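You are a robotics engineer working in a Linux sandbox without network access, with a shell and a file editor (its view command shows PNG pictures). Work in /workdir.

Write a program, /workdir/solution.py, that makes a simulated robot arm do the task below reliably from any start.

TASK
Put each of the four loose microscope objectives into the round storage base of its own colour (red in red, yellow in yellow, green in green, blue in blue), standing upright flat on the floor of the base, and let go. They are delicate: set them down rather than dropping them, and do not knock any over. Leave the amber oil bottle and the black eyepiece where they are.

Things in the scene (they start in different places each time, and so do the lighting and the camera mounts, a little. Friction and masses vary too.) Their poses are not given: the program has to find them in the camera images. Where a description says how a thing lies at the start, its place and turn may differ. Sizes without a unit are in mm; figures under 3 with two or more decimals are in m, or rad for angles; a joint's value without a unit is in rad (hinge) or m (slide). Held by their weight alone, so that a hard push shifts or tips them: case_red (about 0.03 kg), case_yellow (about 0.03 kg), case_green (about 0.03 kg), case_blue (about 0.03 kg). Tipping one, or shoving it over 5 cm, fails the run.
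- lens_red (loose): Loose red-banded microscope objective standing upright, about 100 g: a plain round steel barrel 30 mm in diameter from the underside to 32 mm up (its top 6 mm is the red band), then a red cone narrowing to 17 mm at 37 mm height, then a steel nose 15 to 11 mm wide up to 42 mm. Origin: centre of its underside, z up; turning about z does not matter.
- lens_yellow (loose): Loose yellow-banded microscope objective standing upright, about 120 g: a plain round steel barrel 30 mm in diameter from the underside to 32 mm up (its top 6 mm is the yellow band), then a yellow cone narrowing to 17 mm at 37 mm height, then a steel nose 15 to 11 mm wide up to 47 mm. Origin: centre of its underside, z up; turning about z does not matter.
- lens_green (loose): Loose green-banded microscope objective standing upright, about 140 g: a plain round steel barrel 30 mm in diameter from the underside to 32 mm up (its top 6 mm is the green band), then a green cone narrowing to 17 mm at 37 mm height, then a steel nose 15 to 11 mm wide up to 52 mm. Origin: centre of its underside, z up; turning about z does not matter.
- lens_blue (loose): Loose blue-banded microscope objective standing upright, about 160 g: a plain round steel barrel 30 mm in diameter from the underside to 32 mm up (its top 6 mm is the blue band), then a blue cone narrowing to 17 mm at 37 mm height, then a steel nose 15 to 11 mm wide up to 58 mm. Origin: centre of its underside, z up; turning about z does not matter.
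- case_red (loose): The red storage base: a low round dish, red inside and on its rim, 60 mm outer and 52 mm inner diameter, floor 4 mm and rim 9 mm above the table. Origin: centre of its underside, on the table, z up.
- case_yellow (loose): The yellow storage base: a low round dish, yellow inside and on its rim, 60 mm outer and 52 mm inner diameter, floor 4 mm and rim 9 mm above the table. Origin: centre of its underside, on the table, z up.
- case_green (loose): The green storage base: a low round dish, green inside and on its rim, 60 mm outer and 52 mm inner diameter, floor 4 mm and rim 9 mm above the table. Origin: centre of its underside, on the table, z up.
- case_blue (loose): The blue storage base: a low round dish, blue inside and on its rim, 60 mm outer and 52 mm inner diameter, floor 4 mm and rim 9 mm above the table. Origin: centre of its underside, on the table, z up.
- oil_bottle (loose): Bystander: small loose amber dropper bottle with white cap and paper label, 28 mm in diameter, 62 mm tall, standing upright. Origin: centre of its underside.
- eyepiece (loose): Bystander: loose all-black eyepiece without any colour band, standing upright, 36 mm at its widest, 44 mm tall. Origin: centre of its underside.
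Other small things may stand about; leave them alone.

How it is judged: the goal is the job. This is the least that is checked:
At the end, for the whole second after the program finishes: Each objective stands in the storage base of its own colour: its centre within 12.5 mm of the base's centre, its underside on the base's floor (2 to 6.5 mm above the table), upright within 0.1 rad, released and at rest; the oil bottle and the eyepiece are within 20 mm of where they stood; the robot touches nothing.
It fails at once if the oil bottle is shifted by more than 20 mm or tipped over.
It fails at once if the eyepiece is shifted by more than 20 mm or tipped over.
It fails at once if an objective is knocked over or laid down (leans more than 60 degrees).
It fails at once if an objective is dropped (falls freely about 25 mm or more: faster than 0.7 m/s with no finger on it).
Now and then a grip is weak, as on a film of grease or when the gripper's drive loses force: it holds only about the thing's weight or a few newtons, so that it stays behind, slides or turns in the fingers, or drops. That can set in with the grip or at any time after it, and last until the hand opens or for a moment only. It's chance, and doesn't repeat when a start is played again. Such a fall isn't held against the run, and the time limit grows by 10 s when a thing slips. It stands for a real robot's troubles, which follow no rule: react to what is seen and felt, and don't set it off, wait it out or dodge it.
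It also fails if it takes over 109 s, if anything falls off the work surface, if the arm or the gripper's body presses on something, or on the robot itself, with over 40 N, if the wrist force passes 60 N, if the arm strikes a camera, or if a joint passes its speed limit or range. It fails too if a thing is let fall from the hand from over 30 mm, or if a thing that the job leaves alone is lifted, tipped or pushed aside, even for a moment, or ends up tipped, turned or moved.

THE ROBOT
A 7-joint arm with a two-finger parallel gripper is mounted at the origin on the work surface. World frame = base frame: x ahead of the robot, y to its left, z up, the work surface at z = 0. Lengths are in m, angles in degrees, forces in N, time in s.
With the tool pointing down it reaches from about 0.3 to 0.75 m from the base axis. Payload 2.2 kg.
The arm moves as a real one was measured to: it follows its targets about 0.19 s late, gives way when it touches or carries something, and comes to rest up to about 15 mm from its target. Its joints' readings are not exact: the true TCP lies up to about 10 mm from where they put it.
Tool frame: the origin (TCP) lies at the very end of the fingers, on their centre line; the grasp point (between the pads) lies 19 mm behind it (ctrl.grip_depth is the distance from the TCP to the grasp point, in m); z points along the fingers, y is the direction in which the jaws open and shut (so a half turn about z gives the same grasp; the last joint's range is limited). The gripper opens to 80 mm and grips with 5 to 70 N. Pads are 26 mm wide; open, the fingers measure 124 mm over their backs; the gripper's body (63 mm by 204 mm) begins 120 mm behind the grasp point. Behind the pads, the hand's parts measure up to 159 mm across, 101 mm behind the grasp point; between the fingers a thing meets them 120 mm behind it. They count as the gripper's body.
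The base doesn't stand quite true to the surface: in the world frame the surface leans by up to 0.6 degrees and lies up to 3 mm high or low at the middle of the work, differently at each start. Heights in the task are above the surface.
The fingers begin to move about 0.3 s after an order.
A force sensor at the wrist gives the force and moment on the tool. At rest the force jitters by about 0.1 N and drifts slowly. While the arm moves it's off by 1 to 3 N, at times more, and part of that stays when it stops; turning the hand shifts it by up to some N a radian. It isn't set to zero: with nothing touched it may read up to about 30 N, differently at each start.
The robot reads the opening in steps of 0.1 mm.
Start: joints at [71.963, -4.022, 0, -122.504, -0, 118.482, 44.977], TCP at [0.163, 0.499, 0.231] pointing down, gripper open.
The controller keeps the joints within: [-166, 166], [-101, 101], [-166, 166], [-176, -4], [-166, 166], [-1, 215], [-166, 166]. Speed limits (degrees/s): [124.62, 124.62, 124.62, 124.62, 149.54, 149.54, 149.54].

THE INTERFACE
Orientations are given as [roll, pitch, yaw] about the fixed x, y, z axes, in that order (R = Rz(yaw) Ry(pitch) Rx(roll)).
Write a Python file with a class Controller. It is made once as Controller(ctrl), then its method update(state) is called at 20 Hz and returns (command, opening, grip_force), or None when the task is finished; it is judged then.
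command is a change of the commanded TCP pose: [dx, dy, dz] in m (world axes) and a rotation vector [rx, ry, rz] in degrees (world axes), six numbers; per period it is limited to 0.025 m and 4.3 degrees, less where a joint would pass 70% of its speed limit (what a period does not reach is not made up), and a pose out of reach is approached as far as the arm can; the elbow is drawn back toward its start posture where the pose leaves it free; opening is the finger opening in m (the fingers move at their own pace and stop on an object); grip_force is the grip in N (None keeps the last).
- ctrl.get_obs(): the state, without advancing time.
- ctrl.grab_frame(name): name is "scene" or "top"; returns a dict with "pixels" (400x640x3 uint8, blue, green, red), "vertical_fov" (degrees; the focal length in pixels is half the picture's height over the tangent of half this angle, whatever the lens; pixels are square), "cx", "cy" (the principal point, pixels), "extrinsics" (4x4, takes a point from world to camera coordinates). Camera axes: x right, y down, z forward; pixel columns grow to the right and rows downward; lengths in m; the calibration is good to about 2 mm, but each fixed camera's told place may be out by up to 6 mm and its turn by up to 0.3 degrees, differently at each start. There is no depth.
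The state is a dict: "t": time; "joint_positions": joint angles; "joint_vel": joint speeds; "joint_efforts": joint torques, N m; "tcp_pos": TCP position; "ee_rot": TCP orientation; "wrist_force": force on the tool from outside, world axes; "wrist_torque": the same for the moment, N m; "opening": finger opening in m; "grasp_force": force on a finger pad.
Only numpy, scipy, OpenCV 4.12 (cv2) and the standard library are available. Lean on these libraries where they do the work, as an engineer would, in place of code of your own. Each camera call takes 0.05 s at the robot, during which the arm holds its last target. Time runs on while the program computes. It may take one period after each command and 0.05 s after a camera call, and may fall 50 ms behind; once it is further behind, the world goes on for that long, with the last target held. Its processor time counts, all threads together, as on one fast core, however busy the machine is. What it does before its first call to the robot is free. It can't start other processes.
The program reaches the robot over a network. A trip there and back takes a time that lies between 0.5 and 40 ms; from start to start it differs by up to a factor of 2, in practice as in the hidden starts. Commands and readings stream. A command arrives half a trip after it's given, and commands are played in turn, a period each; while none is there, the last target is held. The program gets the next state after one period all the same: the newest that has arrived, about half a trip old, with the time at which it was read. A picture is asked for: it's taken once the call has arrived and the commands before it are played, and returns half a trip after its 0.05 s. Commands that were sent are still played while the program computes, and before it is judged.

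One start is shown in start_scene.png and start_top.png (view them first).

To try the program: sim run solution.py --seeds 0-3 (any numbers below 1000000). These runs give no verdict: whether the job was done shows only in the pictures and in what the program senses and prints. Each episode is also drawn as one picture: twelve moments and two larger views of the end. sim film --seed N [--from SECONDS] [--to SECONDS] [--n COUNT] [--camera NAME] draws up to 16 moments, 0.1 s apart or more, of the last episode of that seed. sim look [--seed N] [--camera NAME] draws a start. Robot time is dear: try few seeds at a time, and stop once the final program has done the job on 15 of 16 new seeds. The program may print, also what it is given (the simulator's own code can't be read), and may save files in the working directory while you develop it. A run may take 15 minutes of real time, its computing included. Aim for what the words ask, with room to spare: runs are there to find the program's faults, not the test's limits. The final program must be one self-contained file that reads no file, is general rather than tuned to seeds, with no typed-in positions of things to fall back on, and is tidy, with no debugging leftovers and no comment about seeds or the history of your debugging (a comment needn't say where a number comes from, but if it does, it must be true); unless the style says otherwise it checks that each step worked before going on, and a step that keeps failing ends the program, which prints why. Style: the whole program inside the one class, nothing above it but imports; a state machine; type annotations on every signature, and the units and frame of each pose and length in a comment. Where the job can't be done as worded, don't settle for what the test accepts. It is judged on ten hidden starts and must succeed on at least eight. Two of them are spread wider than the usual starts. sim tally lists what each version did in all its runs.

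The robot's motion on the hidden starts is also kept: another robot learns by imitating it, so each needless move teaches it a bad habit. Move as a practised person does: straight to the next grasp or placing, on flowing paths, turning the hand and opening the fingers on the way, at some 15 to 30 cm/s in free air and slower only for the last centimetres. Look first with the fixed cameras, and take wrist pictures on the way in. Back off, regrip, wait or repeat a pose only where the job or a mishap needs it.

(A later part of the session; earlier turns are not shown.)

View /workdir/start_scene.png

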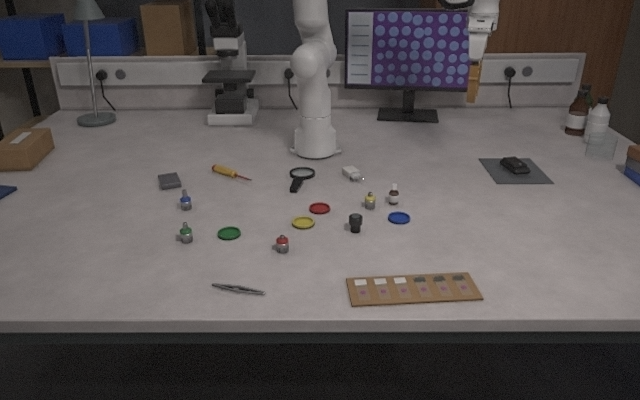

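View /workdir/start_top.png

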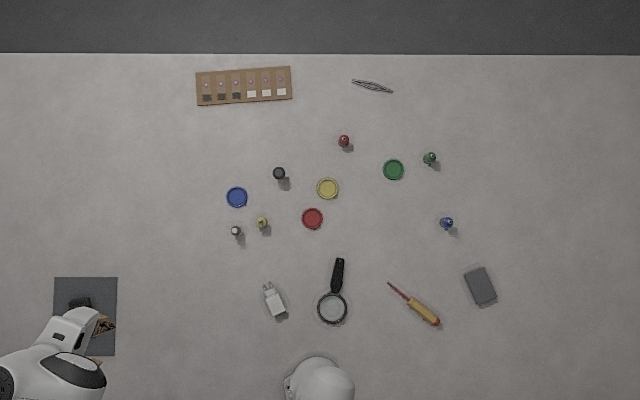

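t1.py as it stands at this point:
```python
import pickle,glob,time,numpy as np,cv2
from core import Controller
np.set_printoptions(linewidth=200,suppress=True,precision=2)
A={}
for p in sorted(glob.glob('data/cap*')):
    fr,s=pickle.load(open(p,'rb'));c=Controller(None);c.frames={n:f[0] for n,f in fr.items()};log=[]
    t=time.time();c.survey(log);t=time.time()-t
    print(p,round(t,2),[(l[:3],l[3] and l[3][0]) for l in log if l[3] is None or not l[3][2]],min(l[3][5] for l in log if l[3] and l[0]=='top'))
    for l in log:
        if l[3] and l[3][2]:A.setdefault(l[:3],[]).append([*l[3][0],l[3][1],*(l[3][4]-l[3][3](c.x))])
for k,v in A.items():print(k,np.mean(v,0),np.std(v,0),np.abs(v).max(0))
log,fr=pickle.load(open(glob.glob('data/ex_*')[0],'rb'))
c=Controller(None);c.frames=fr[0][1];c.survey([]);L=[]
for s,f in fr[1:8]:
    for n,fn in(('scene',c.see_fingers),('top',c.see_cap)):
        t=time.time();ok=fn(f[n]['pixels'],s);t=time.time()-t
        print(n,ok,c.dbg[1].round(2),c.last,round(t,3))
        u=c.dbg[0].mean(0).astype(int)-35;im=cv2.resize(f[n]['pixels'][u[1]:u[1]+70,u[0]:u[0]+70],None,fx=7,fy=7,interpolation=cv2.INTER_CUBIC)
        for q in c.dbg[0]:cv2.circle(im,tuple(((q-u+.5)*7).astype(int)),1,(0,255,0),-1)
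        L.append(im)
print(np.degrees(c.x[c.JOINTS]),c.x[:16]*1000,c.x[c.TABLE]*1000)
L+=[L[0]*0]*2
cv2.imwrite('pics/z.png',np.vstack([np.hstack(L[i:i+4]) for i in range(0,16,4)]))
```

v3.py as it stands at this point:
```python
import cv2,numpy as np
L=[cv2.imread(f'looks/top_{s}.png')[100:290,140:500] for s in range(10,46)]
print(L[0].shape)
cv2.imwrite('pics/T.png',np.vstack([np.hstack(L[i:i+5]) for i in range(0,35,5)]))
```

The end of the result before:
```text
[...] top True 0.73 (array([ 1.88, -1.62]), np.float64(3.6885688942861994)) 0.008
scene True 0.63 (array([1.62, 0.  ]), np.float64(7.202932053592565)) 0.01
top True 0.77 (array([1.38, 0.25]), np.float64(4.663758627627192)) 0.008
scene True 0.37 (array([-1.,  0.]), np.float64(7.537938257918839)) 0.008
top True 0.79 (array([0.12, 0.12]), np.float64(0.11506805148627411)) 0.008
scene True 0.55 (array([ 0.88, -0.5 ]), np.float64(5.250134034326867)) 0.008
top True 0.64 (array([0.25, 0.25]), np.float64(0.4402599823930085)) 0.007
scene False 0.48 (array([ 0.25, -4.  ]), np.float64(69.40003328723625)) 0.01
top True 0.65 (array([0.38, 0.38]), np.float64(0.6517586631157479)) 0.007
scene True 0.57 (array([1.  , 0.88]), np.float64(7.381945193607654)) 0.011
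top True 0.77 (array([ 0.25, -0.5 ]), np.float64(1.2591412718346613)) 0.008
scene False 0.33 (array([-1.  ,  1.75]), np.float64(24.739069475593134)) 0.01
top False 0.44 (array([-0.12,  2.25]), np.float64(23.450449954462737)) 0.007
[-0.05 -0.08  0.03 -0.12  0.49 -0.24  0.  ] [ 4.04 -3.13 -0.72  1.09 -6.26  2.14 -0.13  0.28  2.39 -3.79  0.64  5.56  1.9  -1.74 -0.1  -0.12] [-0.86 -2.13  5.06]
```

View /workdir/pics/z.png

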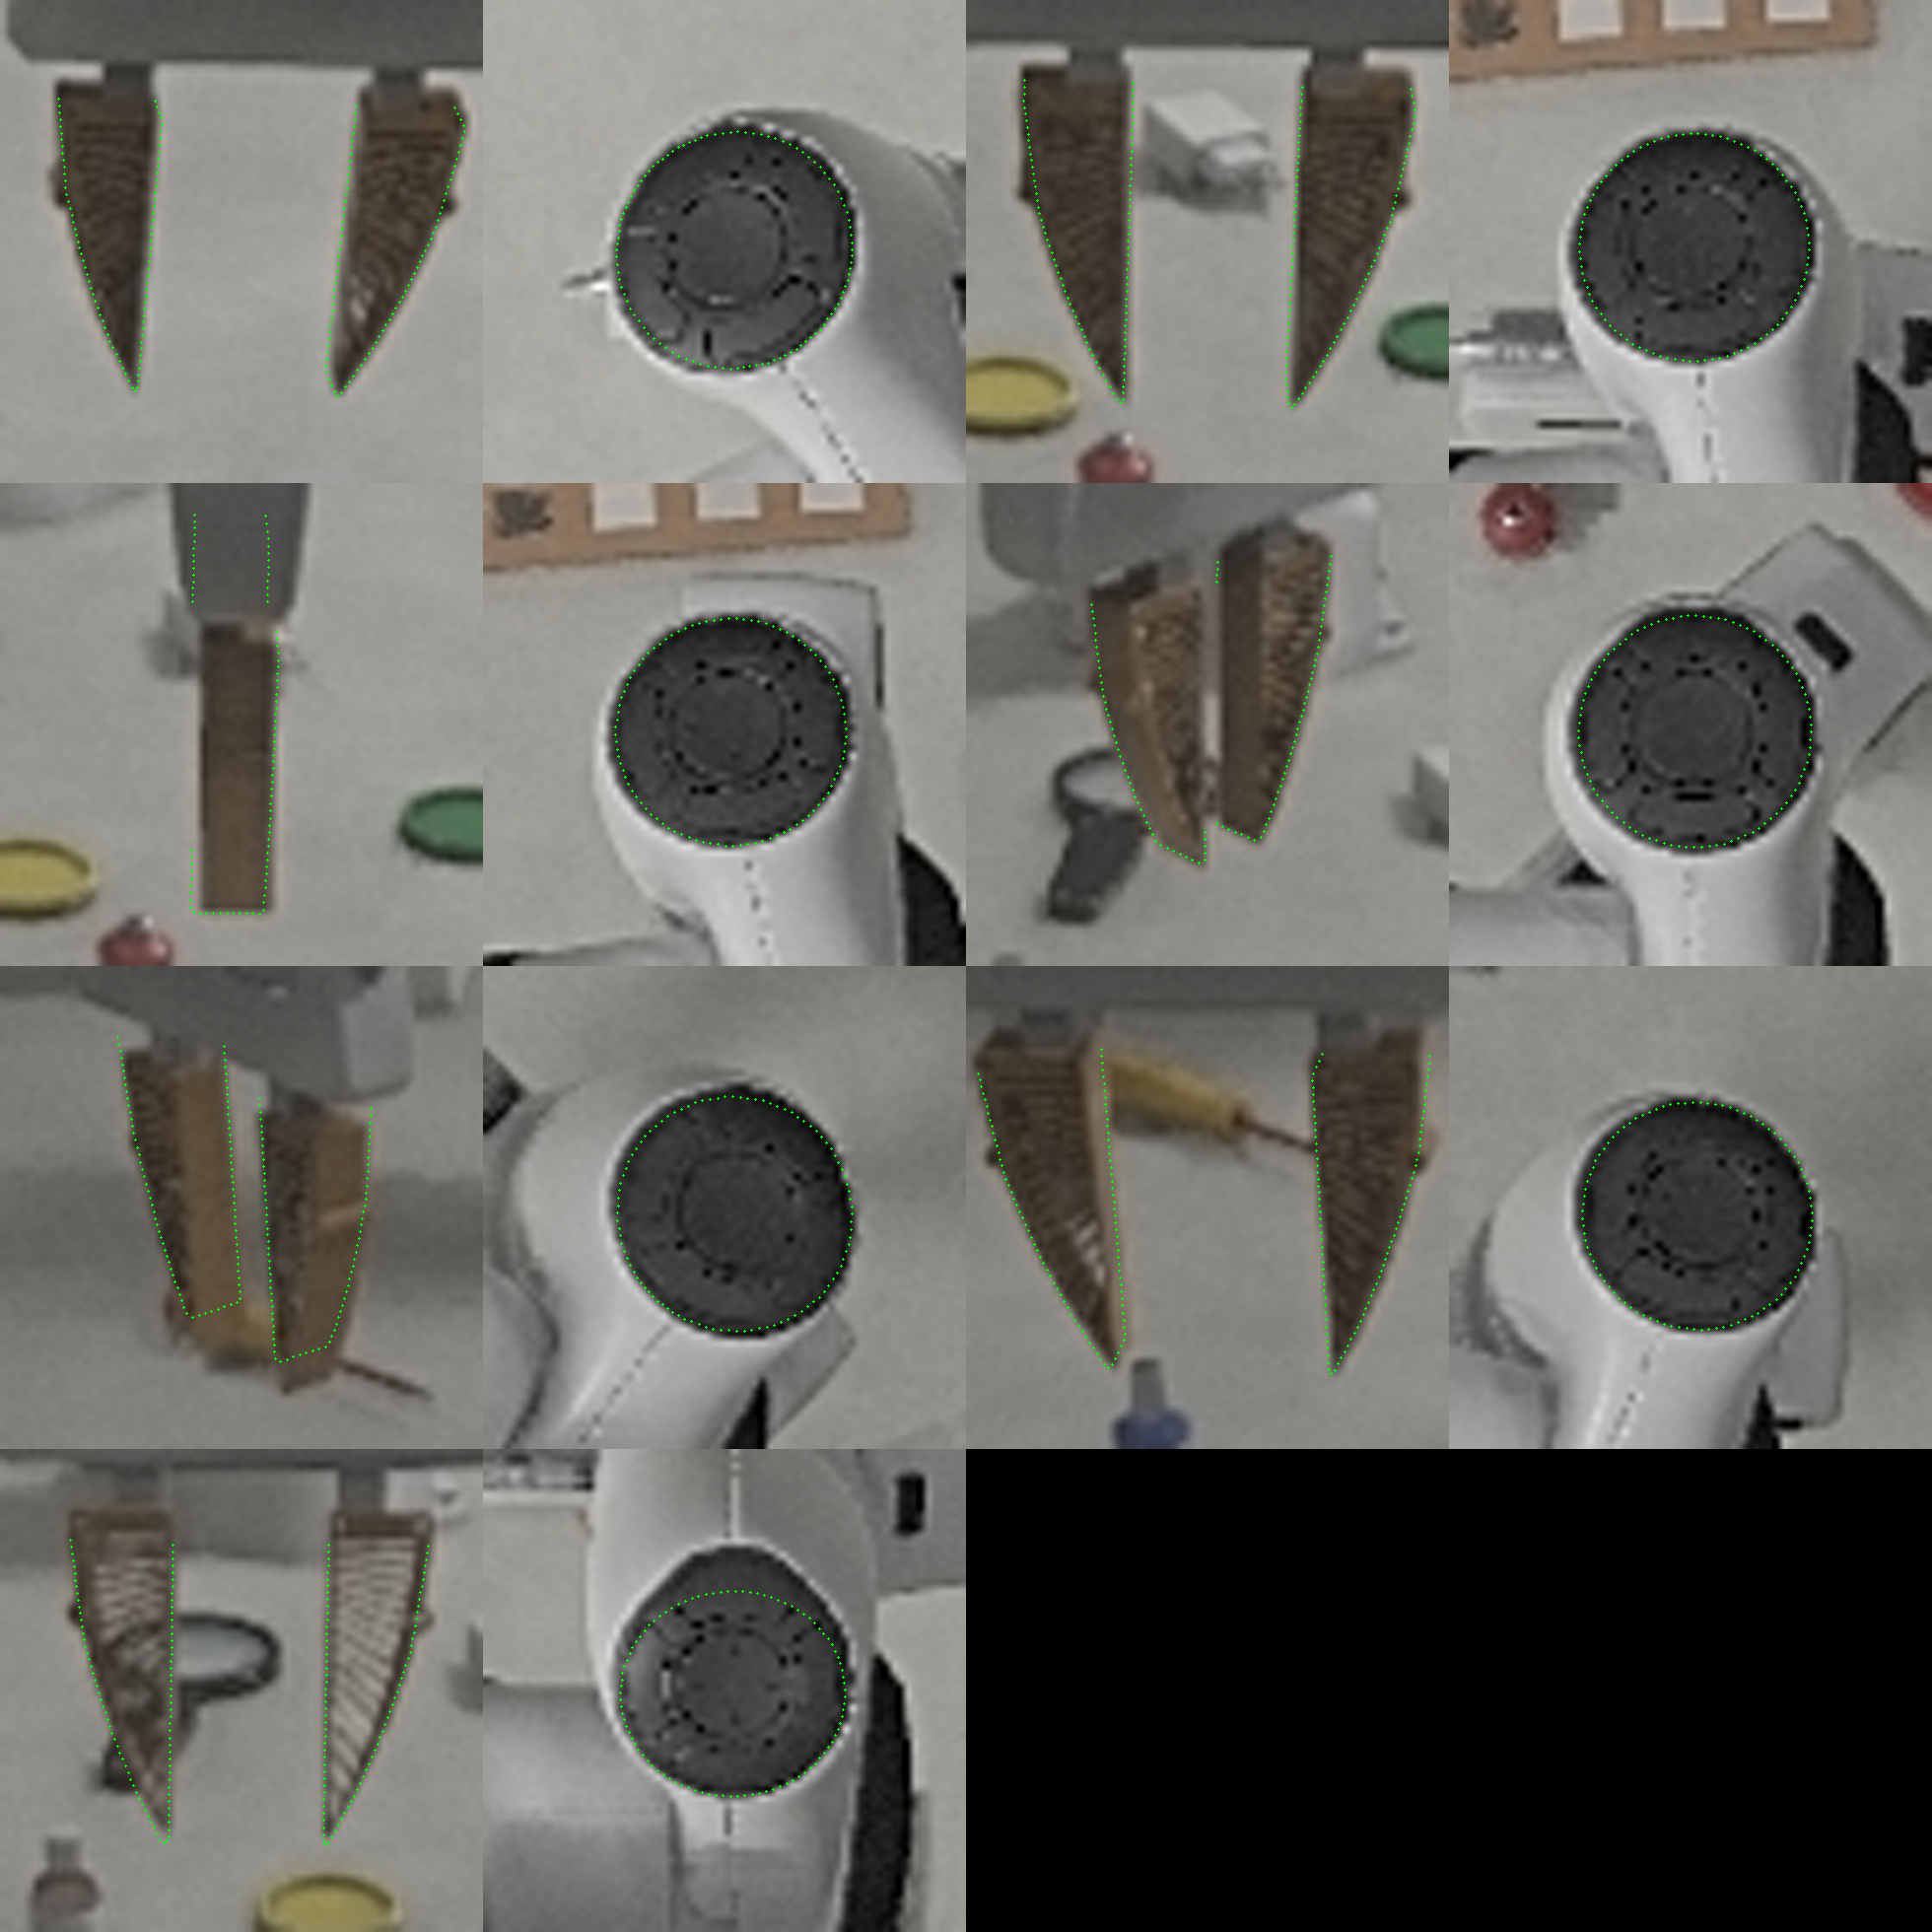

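```bash
cd /workdir; cat > solution.py <<'E'
import itertools
from typing import Any, Callable, Optional

import cv2
import numpy as np
from scipy.spatial.transform import Rotation


class Controller:
    """Stands four microscope objectives ("lenses") in the storage bases ("dishes") of their colours.

    The fixed cameras find the things. A Kalman filter also fits the errors of the cameras, the
    joint readings and the table to them, to the fingers (seen from the front) and to the wrist's
    round cap (seen from above). Each state_* method is a state and returns the next one.

    Lengths are in m, angles in rad, forces in N and times in s unless noted. Points are in the world
    frame, heights are above the table. A pose is [x, y, z, yaw, tilt] of the TCP as the joints
    read it (world frame; tilt is about the jaw axis, 0 is straight down).
    """

    PERIOD = 0.05
    MAX_TRIES = 4

    # The things. Rings are (radius, height) in m above a thing's underside and bound its coloured part.
    HUES = {"red": 358.0, "yellow": 48.0, "green": 133.0, "blue": 226.0}  # degrees
    RINGS = {"dish": ((0.028, 0.009), (0.028, 0.005)),
             "lens": ((0.015, 0.026), (0.015, 0.032), (0.0085, 0.037))}
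    DISH_FLOOR = 0.004  # m, height
    LENS_WIDTH = 0.030  # m
    # Obstacles as upright cylinders, (radius, height) in m.
    DISH_POST = (0.030, 0.009)
    TALL_POST = (0.018, 0.050)

    # The robot. Links are modified DH rows: (a in m, d in m, twist in degrees).
    LINKS = ((0, 0.333, 0), (0, 0, -90), (0, 0.316, 90), (0.0825, 0, 90),
             (-0.0825, 0.384, -90), (0, 0, 90), (0.088, 0, 90))
    # A finger's wedge in the tool frame: (distance behind the tip, thickness) in m.
    FINGER = np.array([[0.0, 0.0015], [0.02, 0.012], [0.04, 0.0205], [0.06, 0.0275],
                       [0.075, 0.032], [0.115, 0.038]])
    PAD_WIDTH = 0.026  # m
    CAP_RADIUS = 0.0325  # m
    CAP_BEHIND = 0.385  # m from the TCP, along the tool's -z
    LAG_STAGES, LAG = 3, 0.21  # the arm follows like this many first-order lags, of this many s in all

    # The motion. Heights are those of the finger tips, in m.
    GRIP_HEIGHT = 0.009
    LOW_HEIGHT = 0.045
    HIGH_HEIGHT = 0.095
    GATE = 0.06  # m above the goal, where the aim is corrected on the way in
    OPEN, RELEASE = 0.056, 0.043  # m, finger openings
    GRIP_FORCE = 25.0
    SPEED, ACCELERATION, TURN_SPEED, CREEP = 0.28, 0.8, 1.3, 0.02  # m/s, m/s^2, rad/s, m/s

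    # Layout of the filter's vector. A camera has a shift (m) and a turn (rad) in its own frame, a zoom
    # and a distortion; the table has a level (m) and two slopes; each thing's x, y (m) follow.
    CAMERA = {"top": slice(0, 8), "scene": slice(8, 16)}
    JOINTS = slice(16, 23)
    TABLE = slice(23, 26)

    def __init__(self, ctrl: Any) -> None:
        self.ctrl = ctrl
        self.state: Optional[Callable] = self.state_survey
        self.obs: dict = {}
        self.entered = 0.0  # when the present state began

        self.things = list(itertools.product(self.RINGS, self.HUES))
        camera = [0.0035] * 3 + [0.003] * 3 + [0.002, 0.005]
        spread = camera * 2 + [0.004] * 7 + [0.002, 0.006, 0.006] + [0.05] * 2 * len(self.things)
        self.x = np.zeros(len(spread))
        self.cov = np.diag(np.square(spread))
        self.frames: dict = {}  # the latest pictures with the arm out of the way
        self.backdrop = np.zeros(0)  # where the scene camera saw bare table in them
        self.bystanders = np.zeros((0, 2))  # x, y in m

        self.colour = ""  # the lens in work
        self.placed: set = set()
        self.tries = dict.fromkeys(self.HUES, 0)
        self.grip_height = self.GRIP_HEIGHT  # m, finger tips above the held lens's underside
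        self.forces: list = []  # vertical wrist forces on the present trip

        self.pose = np.zeros(5)  # where the hand should be now
        self.home = np.zeros(5)
        self.moves: list = []  # overlapping smooth changes of the pose
        self.lagged = np.zeros((self.LAG_STAGES, 5))  # last row: the pose an ideal arm has reached
        self.trim = np.zeros(6)  # added to beat joint friction: m and rotation vector, world axes
        self.sent = (np.zeros(3), Rotation.identity())  # commanded TCP position and orientation
        self.last_time = 0.0
        self.opening = self.OPEN

    def update(self, state: dict) -> Optional[tuple]:
        """Runs the present state, then returns one period's command."""
        self.obs = state
        self.forces.append(state["wrist_force"][2])
        following = self.state()
        if following != self.state:
            self.state, self.entered = following, self.obs["t"]
        if self.state is None:
            return None
        return self.steer(), self.opening, self.GRIP_FORCE

    # ------------------------------------------------------------------ states

    def state_survey(self) -> Optional[Callable]:
        """Finds everything while the arm is out of the cameras' way."""
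        if not self.frames:
            self.home = np.array([*self.obs["tcp_pos"], np.radians(self.obs["ee_rot"][2]), 0.0])
            self.pose, self.lagged[:] = self.home.copy(), self.home
            self.sent = (self.obs["tcp_pos"].copy(), self.hand(self.obs))
        missing = self.survey()
        if not missing:
            return self.begin_lens()
        if self.elapsed() > 2.0:
            return self.give_up(f"cannot see the {', '.join(missing)}")
        return self.state_survey

    def begin_lens(self) -> Optional[Callable]:
        """Sets off for the next lens, or leaves when none is left."""
        if len(self.placed) == len(self.HUES):
            self.add_move([0, 0, self.HIGH_HEIGHT, 0, 0])
            return self.state_leave
        self.colour, yaw = self.plan()
        self.tries[self.colour] += 1
        if self.tries[self.colour] > self.MAX_TRIES:
            return self.give_up(f"the {self.colour} lens is not placed after {self.MAX_TRIES} tries")
        self.opening = self.OPEN
        self.travel(self.goal("lens", self.GRIP_HEIGHT), yaw, self.HIGH_HEIGHT)
        return self.state_reach

    def state_reach(self) -> Optional[Callable]:
        """Travels to above the lens and corrects the aim there."""
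        if self.bumped(12.0):
            return self.give_up("the hand ran into something")
        if self.at_gate():
            self.look_if_unsure("lens")
            self.aim(self.goal("lens", self.GRIP_HEIGHT))
            return self.state_straddle
        return self.state_reach

    def state_straddle(self) -> Optional[Callable]:
        """Lowers the open fingers round the lens."""
        if self.bumped(7.0):
            return self.retire("the fingers touched something on the way down")
        miss = self.obs["tcp_pos"] - self.pose[:3]
        if not self.moves and np.linalg.norm(miss[:2]) < 0.003 and abs(miss[2]) < 0.005:
            self.opening = 0.0
            return self.state_grip
        if self.elapsed() > 5.0:
            return self.retire("the hand did not reach the lens")
        return self.state_straddle

    def state_grip(self) -> Optional[Callable]:
        """Waits for the fingers to close on the barrel, then sets off for the dish."""
        if self.holding() and self.obs["grasp_force"] > 0.5 * self.GRIP_FORCE or self.elapsed() > 1.2:
            if not self.holding():
                return self.retire("the fingers did not close on the barrel")
            self.look()
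            self.grip_height = self.GRIP_HEIGHT + self.obs["tcp_pos"][2] - self.goal("lens", self.GRIP_HEIGHT)[2]
            posts = self.posts(self.colour, self.placed)
            lens, dish = self.spot("lens", self.colour), self.spot("dish", self.colour)
            yaw, _ = self.best_yaw(dish, self.pose[3], posts, self.RELEASE)
            self.travel(self.seat(0.004), yaw, self.carry_height(lens, dish, posts))
            return self.state_carry
        return self.state_grip

    def state_carry(self) -> Optional[Callable]:
        """Carries the lens to above its dish and corrects the aim there."""
        if not self.holding():
            return self.retire("the lens slipped")
        if self.at_gate():
            self.look_if_unsure("dish")
            self.aim(self.seat(0.004))
            return self.state_set_down
        return self.state_carry

    def state_set_down(self) -> Optional[Callable]:
        """Lowers the lens, creeping at the end, until the dish bears it."""
        if not self.holding():
            return self.retire("the lens slipped")
        if self.bumped(3.5) or self.obs["tcp_pos"][2] < self.seat(-0.005)[2]:
            self.halt()
            self.opening = self.RELEASE
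            return self.state_release
        if self.destination()[2] > self.pose[2] - 0.006:
            self.pose[2] -= self.CREEP * self.PERIOD
        if self.elapsed() > 6.0:
            return self.give_up("the lens does not come down on the dish")
        return self.state_set_down

    def state_release(self) -> Optional[Callable]:
        """Waits for the fingers to let go."""
        if self.obs["opening"] > self.LENS_WIDTH + 0.005:
            self.look()
            self.placed.add(self.colour)
            return self.begin_lens()
        if self.elapsed() > 2.0:
            return self.give_up("the fingers do not open")
        return self.state_release

    def state_leave(self) -> Optional[Callable]:
        """Rises clear of the last lens."""
        return self.state_leave if self.moves else None

    def retire(self, why: str) -> Callable:
        print(f"{self.colour}: {why}; looking again")
        self.halt()
        self.opening = self.OPEN
        self.add_move([0, 0, 0, 0, 0], 0.6)
        return self.state_let_go

    def state_let_go(self) -> Optional[Callable]:
        if self.moves:
            return self.state_let_go
        self.travel(self.home[:3], self.home[3], self.HIGH_HEIGHT)
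        return self.state_retire

    def state_retire(self) -> Optional[Callable]:
        return self.state_retire if self.moves else self.state_survey

    def give_up(self, why: str) -> None:
        print(f"Stopping: {why}.")

    def elapsed(self) -> float:
        return self.obs["t"] - self.entered

    def holding(self) -> bool:
        return abs(self.obs["opening"] - self.LENS_WIDTH) < 0.003

    def bumped(self, force: float) -> bool:
        """Whether something has pushed the hand up by this force for two readings."""
        return len(self.forces) > 6 and min(self.forces[-2:]) - np.median(self.forces[-30:]) > force

    # ---------------------------------------------------------------- planning

    def posts(self, colour: str, placed: set) -> np.ndarray:
        """What is in the way of work on one lens: rows of x, y, radius, height in m."""
        others = [c for c in self.HUES if c != colour]
        tall = [*self.bystanders, *(self.spot("dish" if c in placed else "lens", c) for c in others)]
        return np.array([[*xy, *self.TALL_POST] for xy in tall]
                        + [[*self.spot("dish", c), *self.DISH_POST] for c in self.HUES])

    def best_yaw(self, xy: np.ndarray, yaw_now: float, posts: np.ndarray, opening: float) -> tuple:
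        """The yaw for the fingers at xy that best trades clearance against turning, and its cost in m."""
        bearing = np.arctan2(xy[1], xy[0])
        yaws = yaw_now + np.radians(np.arange(-180, 181, 5))
        yaws = yaws[np.abs(yaws - bearing - np.radians(10)) < np.radians(105)]
        posts = posts[np.linalg.norm(posts[:, :2] - xy, axis=1) > 0.02]
        dx, dy = (posts[:, :2] - xy).T
        cos, sin = np.cos(yaws)[:, None], np.sin(yaws)[:, None]
        back = opening / 2 + np.interp(posts[:, 3] - self.GRIP_HEIGHT, *self.FINGER.T)
        gaps = np.hypot(np.maximum(np.abs(dx * cos + dy * sin) - self.PAD_WIDTH / 2, 0),
                        np.maximum(np.abs(dy * cos - dx * sin) - back, 0)) - posts[:, 2]
        cost = (0.05 * np.abs(yaws - yaw_now) + 0.03 * np.abs(yaws - bearing) ** 2
                + 1500 * np.maximum(0.02 - gaps.min(axis=1), 0) ** 2)
        return yaws[cost.argmin()], cost.min()

    def carry_height(self, start: np.ndarray, end: np.ndarray, posts: np.ndarray) -> float:
        """Low, unless something tall stands near the straight way from start to end (x, y in m)."""
        tall = posts[posts[:, 3] > self.DISH_POST[1], :2]
        way = np.linspace(start, end, 60)
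        gap = np.linalg.norm(way[:, None] - tall, axis=2).min()
        return self.LOW_HEIGHT if gap > 0.06 else self.HIGH_HEIGHT

    def plan(self) -> tuple:
        """The lens to take next and the yaw to take it with, from the cheapest order of the rest."""
        def cheapest(xy: np.ndarray, placed: frozenset) -> tuple:
            options = [(0.0, "")] if len(placed) == len(self.HUES) else []
            for colour in (c for c in self.HUES if c not in placed):
                lens, dish = self.spot("lens", colour), self.spot("dish", colour)
                if (colour, placed) not in known:
                    posts = self.posts(colour, placed)
                    yaw, pick = self.best_yaw(lens, 0.0, posts, self.OPEN)
                    _, put = self.best_yaw(dish, yaw, posts, self.RELEASE)
                    rest, _ = cheapest(dish, placed | {colour})
                    known[colour, placed] = pick + put + 3 * self.carry_height(lens, dish, posts) + rest
                options.append((np.linalg.norm(lens - xy) + known[colour, placed], colour))
            return min(options)

        known: dict = {}
        _, colour = cheapest(self.pose[:2], frozenset(self.placed))
        yaw, _ = self.best_yaw(self.spot("lens", colour), self.pose[3], self.posts(colour, self.placed), self.OPEN)
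        return colour, yaw

    def goal(self, kind: str, height: float) -> np.ndarray:
        """The TCP reading (x, y, z) that puts the finger tips at this height over the lens or dish in work."""
        error = self.lever(self.obs["joint_positions"], self.obs["tcp_pos"]) @ self.x[self.JOINTS]
        return self.on_table(self.spot(kind, self.colour), height, self.x) - error

    def seat(self, height: float) -> np.ndarray:
        """The TCP reading (x, y, z) that holds the lens this far above the floor of its dish."""
        return self.goal("dish", self.DISH_FLOOR + self.grip_height + height)

    # ------------------------------------------------------------------ motion

    def duration(self, change: np.ndarray) -> float:
        """How long a smooth change of pose takes within the speed limits."""
        length = np.linalg.norm(change[:3])
        return max(1.5 * length / self.SPEED, np.sqrt(6 * length / self.ACCELERATION),
                   1.5 * np.abs(change[3:]).max() / self.TURN_SPEED, 0.3)

    def add_move(self, change: Any, delay: float = 0.0, duration: float = 0.0) -> None:
        """Adds a smooth change of pose that starts after a delay, on top of those under way."""
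        change = np.array(change, float)
        self.moves.append({"change": change, "time": -delay, "done": 0.0,
                           "duration": duration or self.duration(change)})

    def destination(self) -> np.ndarray:
        """The pose at which the moves under way will end."""
        return self.pose + sum(move["change"] * (1 - move["done"]) for move in self.moves)

    def travel(self, goal: np.ndarray, yaw: float, height: float) -> None:
        """Starts an arc to the goal (x, y, z) that crosses at this height, upright at both ends."""
        level = max(self.on_table(goal[:2], height, self.x)[2], goal[2])
        change = np.array([*goal, yaw, 0.0]) - self.pose
        up = np.array([0, 0, max(level - self.pose[2], 0), 0, 0])
        down = np.array([0, 0, goal[2] - level, 0, 0])
        across = change - up - down
        start = min(0.5 * self.duration(up), 10 * up[2])
        self.add_move(up)
        self.add_move(across, start)
        self.add_move(down, start + self.duration(across) - 0.2, 1.4 * self.duration(down))
        self.forces = []

    def at_gate(self) -> bool:
        """Whether the way across has ended and only the descent is left."""
        return np.abs(self.destination() - self.pose)[[0, 1, 3]].max() < 1e-6

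    def aim(self, goal: np.ndarray) -> None:
        """Bends the moves under way so that they end at the goal (x, y, z)."""
        self.add_move([*(goal - self.destination()[:3]), 0, 0])

    def halt(self) -> None:
        """Ends all moves and takes back the part of a descent that the arm has not made yet."""
        self.moves = []
        self.pose[2] = max(self.pose[2], self.obs["tcp_pos"][2])

    @staticmethod
    def hand(obs: dict) -> Rotation:
        return Rotation.from_euler("xyz", obs["ee_rot"], degrees=True)

    @staticmethod
    def attitude(pose: np.ndarray) -> Rotation:
        return Rotation.from_euler("xyz", [np.pi, pose[4], pose[3]])

    def steer(self) -> np.ndarray:
        """Advances the moves and the friction trim; returns the command (m and degrees, world axes)."""
        step, self.last_time = min(self.obs["t"] - self.last_time, 0.5), self.obs["t"]
        for _ in range(round(step / 0.01)):
            self.lagged += (np.vstack([self.pose, self.lagged[:-1]]) - self.lagged) * 0.01 * self.LAG_STAGES / self.LAG
        ideal = self.lagged[-1]
        miss = np.r_[ideal[:3] - self.obs["tcp_pos"], (self.attitude(ideal) * self.hand(self.obs).inv()).as_rotvec()]
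        behind = np.abs(self.pose - ideal)
        pace = np.array([np.hypot(*behind[:2])] * 2 + [behind[2]] + [np.hypot(*behind[:2]) + 0.2 * behind[3]] * 3)
        gain = 2.5 / (1 + (pace / 0.015) ** 2)
        if self.state == self.state_release:
            gain[:] = 0
        self.trim = np.clip(self.trim + gain * miss * min(step, 0.1), -self.TRIM_LIMIT, self.TRIM_LIMIT)

        for move in self.moves:
            move["time"] += self.PERIOD
            phase = np.clip(move["time"] / move["duration"], 0, 1)
            done = phase ** 2 * (3 - 2 * phase)
            self.pose += move["change"] * (done - move["done"])
            move["done"] = done
        self.moves = [move for move in self.moves if move["done"] < 1]

        position, attitude = self.sent
        shift = self.pose[:3] + self.trim[:3] - position
        turn = (Rotation.from_rotvec(self.trim[3:]) * self.attitude(self.pose) * attitude.inv()).as_rotvec(degrees=True)
        shift /= max(1.0, np.linalg.norm(shift) / 0.02)
        turn /= max(1.0, np.linalg.norm(turn) / 4.0)
        self.sent = (position + shift, Rotation.from_rotvec(turn, degrees=True) * attitude)
        return np.r_[shift, turn]

    TRIM_LIMIT = np.array([0.02] * 3 + [0.08] * 3)

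    # ------------------------------------------------- geometry and calibration

    def slot(self, kind: str, colour: str) -> slice:
        """Where a thing's x, y lie in the filter's vector."""
        first = self.TABLE.stop + 2 * self.things.index((kind, colour))
        return slice(first, first + 2)

    def spot(self, kind: str, colour: str) -> np.ndarray:
        """A thing's x, y in m."""
        return self.x[self.slot(kind, colour)].copy()

    def on_table(self, xy: np.ndarray, height: float, x: np.ndarray) -> np.ndarray:
        """The points at this height over xy, given the filter's vector x."""
        level, *slope = x[self.TABLE]
        return np.concatenate([xy, (height + level + (xy - [0.5, 0.0]) @ slope)[..., None]], axis=-1)

    def project(self, camera: str, points: np.ndarray, x: np.ndarray) -> np.ndarray:
        """The pixels (column, row) of points, given the filter's vector x."""
        frame, error = self.frames[camera], x[self.CAMERA[camera]]
        told = frame["extrinsics"]
        seen = (points @ told[:3, :3].T + told[:3, 3] + error[:3]) @ cv2.Rodrigues(error[3:6])[0].T
        ray = seen[..., :2] / seen[..., 2:]
        focal = frame["pixels"].shape[0] / 2 / np.tan(np.radians(frame["vertical_fov"]) / 2)
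        zoom = 1 + error[6] + error[7] * (ray ** 2).sum(axis=-1, keepdims=True)
        return ray * focal * zoom + [frame["cx"], frame["cy"]]

    def back_project(self, pixel: np.ndarray, height: float) -> np.ndarray:
        """The x, y at which the top camera sees this pixel (column, row) at this height."""
        corners = np.array([[0.3, -0.3], [0.3, 0.3], [0.8, 0.3], [0.8, -0.3]])
        seen = self.project("top", self.on_table(corners, height, self.x), self.x)
        warp = cv2.getPerspectiveTransform(np.float32(seen), np.float32(corners))
        return cv2.perspectiveTransform(np.array([[pixel]], float), warp)[0, 0]

    def joint_axes(self, joints: np.ndarray) -> tuple:
        """A point on each joint's axis, and its direction, for joint angles in degrees."""
        frame, frames = np.eye(4), []
        for (a, d, twist), angle in zip(self.LINKS, np.radians(joints)):
            ct, st, c, s = np.cos(np.radians(twist)), np.sin(np.radians(twist)), np.cos(angle), np.sin(angle)
            frame = frame @ [[c, -s, 0, a], [s * ct, c * ct, -st, -st * d], [s * st, c * st, ct, ct * d], [0, 0, 0, 1]]
            frames.append(frame)
        return np.array(frames)[:, :3, 3], np.array(frames)[:, :3, 2]

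    def lever(self, joints: np.ndarray, point: np.ndarray) -> np.ndarray:
        """How a point of the hand moves with each joint (m/rad), for joint angles in degrees."""
        origins, axes = self.joint_axes(joints)
        return np.cross(axes, point - origins).T

    def sensitivity(self, model: Callable) -> np.ndarray:
        """The derivative of a function of the filter's vector."""
        return np.array([model(self.x + step) - model(self.x) for step in 1e-5 * np.eye(len(self.x))]).T / 1e-5

    def fuse(self, model: Callable, miss: np.ndarray, noise: np.ndarray) -> bool:
        """Takes in a sighting that misses the model's value by this much, unless it is implausible."""
        slope = self.sensitivity(model)
        weight = np.linalg.inv(slope @ self.cov @ slope.T + noise)
        if miss @ weight @ miss > 20:
            return False
        gain = self.cov @ slope.T @ weight
        self.x = self.x + gain @ miss
        self.cov = self.cov - gain @ slope @ self.cov
        self.cov = (self.cov + self.cov.T) / 2
        return True

    # --------------------------------------------------------- seeing the things

    @staticmethod
    def flatten(pixels: np.ndarray) -> np.ndarray:
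        """The picture divided by the table's local colour, so that bare table is 1 in any light."""
        small = cv2.medianBlur(cv2.resize(pixels, None, fx=0.25, fy=0.25, interpolation=cv2.INTER_AREA), 15)
        table = cv2.resize(cv2.GaussianBlur(np.float32(small), (0, 0), 1), pixels.shape[1::-1])
        return cv2.GaussianBlur(np.float32(pixels) / np.maximum(table, 20), (0, 0), 0.7)

    def blobs(self, hsv: np.ndarray, colour: str) -> list:
        """Small patches of a colour: their points (column, row), and how ill they match the colour."""
        chroma = hsv[..., 1] * hsv[..., 2]
        off = np.abs((hsv[..., 0] - self.HUES[colour] + 180) % 360 - 180)
        strength = chroma * (off < (22 if colour in ("red", "yellow") else 45))
        _, labels, stats, _ = cv2.connectedComponentsWithStats(np.uint8(strength > 0.05))
        found = []
        for label, (left, top, width, height, area) in enumerate(stats):
            if area < 15 or max(width, height) > 45 or min(left, top) < 3:
                continue
            box = np.s_[top - 3:top + height + 3, left - 3:left + width + 3]
            own = labels[box] == label
            near = cv2.dilate(np.uint8(own), None, iterations=2) > 0
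            patch = cv2.resize(strength[box] * near, None, fx=4, fy=4)
            rows, columns = np.nonzero(patch > 0.5 * np.percentile(strength[box][own], 80))
            doubt = np.median(off[box][own]) / 8 + 10 * chroma[box][near & ~own].max(initial=0)
            found.append(((np.c_[columns, rows] + 0.5) / 4 - 0.5 + [left - 3, top - 3], doubt))
        return found

    def misfit(self, camera: str, kind: str, blob: np.ndarray, foot: np.ndarray) -> tuple:
        """How far a blob's centre and size (pixels) are from those of a thing standing at foot (x, y, z)."""
        angles = np.linspace(0, 2 * np.pi, 24, endpoint=False)
        rings = np.array([[r * np.cos(a), r * np.sin(a), h] for r, h in self.RINGS[kind] for a in angles])
        model = self.project(camera, foot + rings, self.x)
        seen, due = (cv2.moments(cv2.convexHull(np.float32(points))) for points in (blob, model))
        shift = np.array([seen[m] / max(seen["m00"], 1e-6) - due[m] / due["m00"] for m in ("m10", "m01")])
        return shift, np.abs(np.ptp(blob, axis=0) - np.ptp(model, axis=0)).max()

    def sight(self, camera: str, kind: str, colour: str, shift: np.ndarray) -> bool:
        """Takes in that a thing was seen this many pixels from where it was thought to be."""
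        slot, height = self.slot(kind, colour), self.RINGS[kind][1][1]
        return self.fuse(lambda x: self.project(camera, self.on_table(x[slot], height, x), x), shift, 0.09 * np.eye(2))

    def find_from_above(self, kind: str, colour: str, blobs: list) -> bool:
        """Puts a thing at the blob within reach that is most like it."""
        options = []
        for blob, doubt in blobs:
            xy = self.back_project(blob.mean(axis=0), self.RINGS[kind][1][1])
            shift, size = self.misfit("top", kind, blob, self.on_table(xy, 0.0, self.x))
            if xy[0] > 0.1 and 0.25 < np.hypot(*xy) < 0.82 and size < 3.5:
                options.append((size + doubt, xy, shift))
        if not options:
            return False
        _, xy, shift = min(options, key=lambda option: option[0])
        slot = self.slot(kind, colour)
        self.x[slot], self.cov[slot, :], self.cov[:, slot] = xy, 0, 0
        self.cov[slot, slot] = 0.05 ** 2 * np.eye(2)
        return self.sight("top", kind, colour, shift)

    def find_bystanders(self, flat: np.ndarray) -> np.ndarray:
        """The x, y (m) of spots rich in edges from above that are neither lenses nor dishes."""
        grid = np.stack(np.meshgrid(np.arange(0.15, 0.85, 0.003), np.arange(-0.55, 0.55, 0.003)), axis=-1)
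        edges = cv2.morphologyEx(flat.mean(axis=2), cv2.MORPH_GRADIENT, cv2.getStructuringElement(cv2.MORPH_CROSS, (3, 3)))
        view = cv2.remap(edges, np.float32(self.project("top", self.on_table(grid, 0.04, self.x), self.x)), None, cv2.INTER_LINEAR)
        disc = cv2.getStructuringElement(cv2.MORPH_ELLIPSE, (13, 13))
        score = cv2.filter2D(view, -1, disc / disc.sum())
        peaks = grid[(score > 0.11) & (score == cv2.dilate(score, disc))]
        for kind, colour in self.things:
            if kind == "dish" or colour not in self.placed:
                peaks = peaks[np.linalg.norm(peaks - self.spot(kind, colour), axis=1) > (0.045 if kind == "dish" else 0.03)]
        return peaks

    def survey(self) -> list:
        """Finds the things in both cameras; returns the names of those that are missing."""
        self.frames = {camera: self.ctrl.grab_frame(camera) for camera in self.CAMERA}
        flat = {camera: self.flatten(frame["pixels"]) for camera, frame in self.frames.items()}
        hsv = {camera: cv2.cvtColor(picture, cv2.COLOR_BGR2HSV) for camera, picture in flat.items()}
        missing = []
        for colour in self.HUES:
            if colour in self.placed:
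                continue
            above, front = self.blobs(hsv["top"], colour), self.blobs(hsv["scene"], colour)
            for kind in self.RINGS:
                if not self.find_from_above(kind, colour, above):
                    missing.append(f"{colour} {kind}")
                    continue
                for blob, _ in front:
                    foot = self.on_table(self.spot(kind, colour), 0.0, self.x)
                    shift, size = self.misfit("scene", kind, blob, foot)
                    if size < 1.5 and np.abs(shift).max() < 10:
                        self.sight("scene", kind, colour, shift)
        self.bystanders = self.find_bystanders(flat["top"])
        self.backdrop = cv2.erode(np.uint8(flat["scene"][..., 0] > 0.7), None)
        self.obs = self.ctrl.get_obs()
        return missing

    # ----------------------------------------------------------- seeing the hand

    def look_if_unsure(self, kind: str) -> None:
        """Looks at the hand if its place is not yet well known against the lens or dish in work."""
        lever, slot = self.lever(self.obs["joint_positions"], self.obs["tcp_pos"]), self.slot(kind, self.colour)
        slope = self.sensitivity(lambda x: self.on_table(x[slot], 0.0, x) - lever @ x[self.JOINTS])
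        if np.sqrt(np.diag(slope @ self.cov @ slope.T)).max() > 0.002:
            self.look()

    def look(self) -> None:
        """Calibrates on the wrist's cap and on the fingers."""
        shots = []
        for camera in self.CAMERA:
            before = self.ctrl.get_obs()
            pixels = self.ctrl.grab_frame(camera)["pixels"]
            self.obs = self.ctrl.get_obs()
            late = np.clip(1 - self.PERIOD / max(self.obs["t"] - before["t"], 1e-3), 0, 1)
            then = {key: (1 - late) * before[key] + late * self.obs[key] for key in ("joint_positions", "tcp_pos", "opening")}
            shots.append((pixels, {**before, **then}))
        self.see_cap(*shots[0])
        self.see_fingers(*shots[1])

    @staticmethod
    def outline(corners: np.ndarray) -> np.ndarray:
        """Points a pixel apart round the corners' hull: rows of column, row and outward normal."""
        hull = cv2.convexHull(np.float32(corners))[:, 0]
        sides = np.roll(hull, -1, axis=0) - hull
        lengths = np.linalg.norm(sides, axis=1)
        starts = np.cumsum(lengths) - lengths
        along = np.arange(0, lengths.sum())
        side = np.searchsorted(starts, along, side="right") - 1
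        direction = sides[side] / lengths[side, None]
        return np.c_[hull[side] + direction * (along - starts[side])[:, None], direction[:, 1], -direction[:, 0]]

    def fit_outline(self, image: np.ndarray, usable: Any, edge: np.ndarray, model: Callable) -> bool:
        """Slides an outline onto a dark shape in the image, and takes in the shift as the model's miss."""
        smooth = cv2.GaussianBlur(image, (0, 0), 0.7)
        slope = cv2.merge([usable * cv2.Sobel(smooth, cv2.CV_32F, dx, 1 - dx, scale=1 / 8) for dx in (1, 0)])
        shift = np.zeros(2)
        for span, step in ((10.0, 1.0), (1.0, 0.125)):
            steps = np.arange(-span, span + step / 2, step)
            shifts = shift + np.stack(np.meshgrid(steps, steps), axis=-1).reshape(-1, 2)
            sampled = cv2.remap(slope, np.float32(shifts[:, None] + edge[:, :2]), None, cv2.INTER_CUBIC)
            scores = np.tanh((sampled * edge[:, 2:]).sum(axis=-1) / 0.25)
            best = scores.sum(axis=1).argmax()
            shift, normals = shifts[best], edge[scores[best] > 0.25, 2:]
        noise = 0.09 * np.eye(2) + np.linalg.inv(normals.T @ normals + 0.01 * np.eye(2))
        return len(normals) > 0.3 * len(edge) and self.fuse(model, shift, noise)

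    def see_cap(self, pixels: np.ndarray, obs: dict) -> bool:
        """Fits the dark cap's rim in a top picture, leaving out the far side, which has a dark skirt."""
        centre = obs["tcp_pos"] + self.hand(obs).apply([0, 0, -self.CAP_BEHIND])
        lever = self.lever(obs["joint_positions"], centre)
        origins, _ = self.joint_axes(obs["joint_positions"])
        angles = np.linspace(0, 2 * np.pi, 36, endpoint=False)
        rim = self.hand(obs).apply(self.CAP_RADIUS * np.c_[np.cos(angles), np.sin(angles), 0 * angles])
        edge = self.outline(self.project("top", centre + lever @ self.x[self.JOINTS] + rim, self.x))
        far = np.diff(self.project("top", origins[5:], self.x), axis=0)[0]
        edge = edge[edge[:, 2:] @ far < 0.5 * np.linalg.norm(far)]
        grey = np.float32(cv2.cvtColor(pixels, cv2.COLOR_BGR2GRAY))
        return self.fit_outline(grey / grey.mean(), 1.0, edge,
                                lambda x: self.project("top", centre + lever @ x[self.JOINTS], x))

    def see_fingers(self, pixels: np.ndarray, obs: dict) -> bool:
        """Fits the orange fingers in a scene picture, where they take the blue out of the bare table."""
        hand = self.hand(obs)
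        middle = obs["tcp_pos"] + hand.apply([0, 0, -0.04])
        lever = self.lever(obs["joint_positions"], middle)
        tips = obs["tcp_pos"] + lever @ self.x[self.JOINTS]
        wedge = np.array([[face * self.PAD_WIDTH / 2, obs["opening"] / 2 + back * thickness, -depth]
                          for depth, thickness in self.FINGER for back in (0, 1) for face in (-1, 1)])
        fingers = [self.outline(self.project("scene", tips + hand.apply(wedge * [1, side, 1]), self.x)) for side in (-1, 1)]
        edge = np.array([point for finger, other in (fingers, fingers[::-1]) for point in finger if point[3] > -0.5
                         and cv2.pointPolygonTest(np.float32(other[:, :2]), tuple(point[:2] + point[2:]), False) < 0])
        blue = np.float32(pixels[..., 0]) / np.maximum(self.frames["scene"]["pixels"][..., 0], 20)
        return self.fit_outline(blue, self.backdrop, edge,
                                lambda x: self.project("scene", middle + lever @ x[self.JOINTS], x))
E
cat > t1.py <<'E'
import pickle,glob,time,numpy as np,cv2
from solution import Controller
np.set_printoptions(linewidth=200,suppress=True,precision=2)
class Fake:
    def __init__(s,f,o):s.f,s.o=f,o
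    def grab_frame(s,n):return s.f[n]
    def get_obs(s):return s.o
class C(Controller):
    def fuse(s,m,miss,noise):
        ok=super().fuse(m,miss,noise);s.fl.append((ok,miss,np.sqrt(np.diag(noise))));return ok
L=[]
for p in sorted(glob.glob('data/cap*')):
    fr,s=pickle.load(open(p,'rb'));c=C(Fake({n:f[0] for n,f in fr.items()},s));c.fl=[]
    t=time.time();c.update(s);t=time.time()-t
    print(p,round(t,2),c.colour,len(c.fl),sum(f[0] for f in c.fl),np.abs([f[1] for f in c.fl[-8:]]).max(0))
    im=fr['top'][0]['pixels'].copy()
    for b in c.bystanders:cv2.circle(im,tuple(c.project('top',np.r_[b,.04],c.x).round().astype(int)),8,(0,0,255))
    for k in c.things:cv2.circle(im,tuple(c.project('top',np.r_[c.spot(*k),.02],c.x).round().astype(int)),3,(255,255,0))
    L.append(im[70:340,100:540])
cv2.imwrite('pics/T.png',np.vstack([np.hstack(L[i:i+4]) for i in range(0,20,4)]))
log,fr=pickle.load(open(glob.glob('data/ex_*')[0],'rb'))
c=C(Fake(fr[0][1],fr[0][0]));c.fl=[];c.survey()
for s,f in fr[1:8]:
    for n,fn in(('top',c.see_cap),('scene',c.see_fingers)):
        t=time.time();ok=fn(f[n]['pixels'],s);t=time.time()-t
        print(n,ok,c.fl[-1],round(t,3))
print(np.degrees(c.x[c.JOINTS]),c.x[:16]*1000,c.x[c.TABLE]*1000)
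t=np.array([l[0]['t'] for l in log]);P=np.array([l[1] for l in log]);M=np.array([l[0]['tcp_pos'] for l in log])
for n in (2,3,4,6):
  for lag in (.19,.21,.23,.25,.27):
    z=np.tile(M[0],(n,1));E=[]
    for i in range(1,len(t)):
        for _ in range(round((t[i]-t[i-1])/.01)): z+=(np.vstack([P[i-1],z[:-1]])-z)*.01*n/lag
        if t[i]<17:E.append(z[-1]-M[i])
    print(n,lag,np.std(E,0)*1000)
E
python3 t1.py
```

View /workdir/pics/T.png

```text
data/cap0.pkl 0.19 blue 15 15 [0.22 0.34]
data/cap1.pkl 0.18 green 16 16 [0.23 0.36]
data/cap10518.pkl 0.18 blue 16 16 [0.66 0.21]
data/cap12074.pkl 0.18 blue 16 16 [0.54 0.43]
data/cap13288.pkl 0.2 red 14 14 [0.45 0.67]
data/cap19437.pkl 0.18 red 16 16 [0.24 0.2 ]
data/cap19881.pkl 0.19 yellow 16 16 [0.62 0.29]
data/cap2.pkl 0.2 blue 16 16 [0.47 0.96]
data/cap23215.pkl 0.2 blue 16 16 [0.41 0.37]
data/cap23290.pkl 0.19 yellow 16 16 [0.36 0.35]
data/cap2665.pkl 0.18 blue 16 16 [0.31 0.45]
data/cap2805.pkl 0.17 yellow 16 16 [0.29 0.38]
data/cap3.pkl 0.19 yellow 16 16 [0.21 0.49]
data/cap3469.pkl 0.21 yellow 15 15 [0.19 0.91]
data/cap37009.pkl 0.19 yellow 14 14 [0.31 0.23]
data/cap4.pkl 0.2 red 15 15 [0.34 0.48]
data/cap5.pkl 0.19 red 15 15 [0.58 0.28]
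data/cap6.pkl 0.18 red 16 16 [0.4  0.34]
data/cap7.pkl 0.2 red 16 16 [0.6  0.45]
data/cap9167.pkl 0.18 green 16 16 [0.44 0.25]
top True (True, array([-0.25, -0.62]), array([0.34, 0.35])) 0.007
scene True (True, array([ 1.5, -0.5]), array([0.31, 0.41])) 0.01
top True (True, array([0.38, 0.12]), array([0.34, 0.35])) 0.006
scene True (True, array([1.75, 0.12]), array([0.31, 0.4 ])) 0.011
top True (True, array([0.12, 0.  ]), array([0.34, 0.35])) 0.007
scene True (True, array([-0.12, -0.38]), array([0.32, 0.43])) 0.01
top True (True, array([0., 1.]), array([0.34, 0.35])) 0.006
scene True (True, array([ 0.5 , -0.12]), array([0.32, 0.39])) 0.01
top True (True, array([0.12, 0.25]), array([0.34, 0.35])) 0.006
scene True (True, array([ 0.38, -3.  ]), array([0.31, 0.67])) 0.01
top True (True, array([ 0.  , -0.62]), array([0.34, 0.35])) 0.006
scene True (True, array([0.75, 1.25]), array([0.31, 0.39])) 0.011
top True (True, array([-0.12,  1.38]), array([0.34, 0.36])) 0.006
scene False (False, array([-1.12,  2.12]), array([0.31, 0.48])) 0.01
[-0.06 -0.17  0.09 -0.38  0.55  0.05  0.  ] [ 3.16 -3.63 -2.89  0.68 -5.05  3.13  0.65 -0.16  3.27 -2.89 -1.22  5.97  0.84  1.11  0.74  0.15] [-0.76 -1.72  6.96]
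2 0.19 [9.99 6.16 3.79]
2 0.21 [8.53 5.34 3.59]
2 0.23 [7.29 5.09 3.44]
2 0.25 [6.38 5.49 3.34]
2 0.27 [5.94 6.37 3.31]
3 0.19 [9.86 5.83 3.79]
3 0.21 [8.33 4.85 3.59]
3 0.23 [6.99 4.5  3.44]
3 0.25 [5.98 4.88 3.35]
3 0.27 [5.47 5.85 3.32]
4 0.19 [9.83 5.68 3.8 ]
4 0.21 [8.26 4.63 3.59]
4 0.23 [6.89 4.21 3.44]
4 0.25 [5.83 4.58 3.35]
4 0.27 [5.28 5.59 3.32]
6 0.19 [9.82 5.56 3.8 ]
6 0.21 [8.23 4.43 3.6 ]
6 0.23 [6.83 3.93 3.45]
6 0.25 [5.73 4.29 3.36]
6 0.27 [5.15 5.33 3.33]
```

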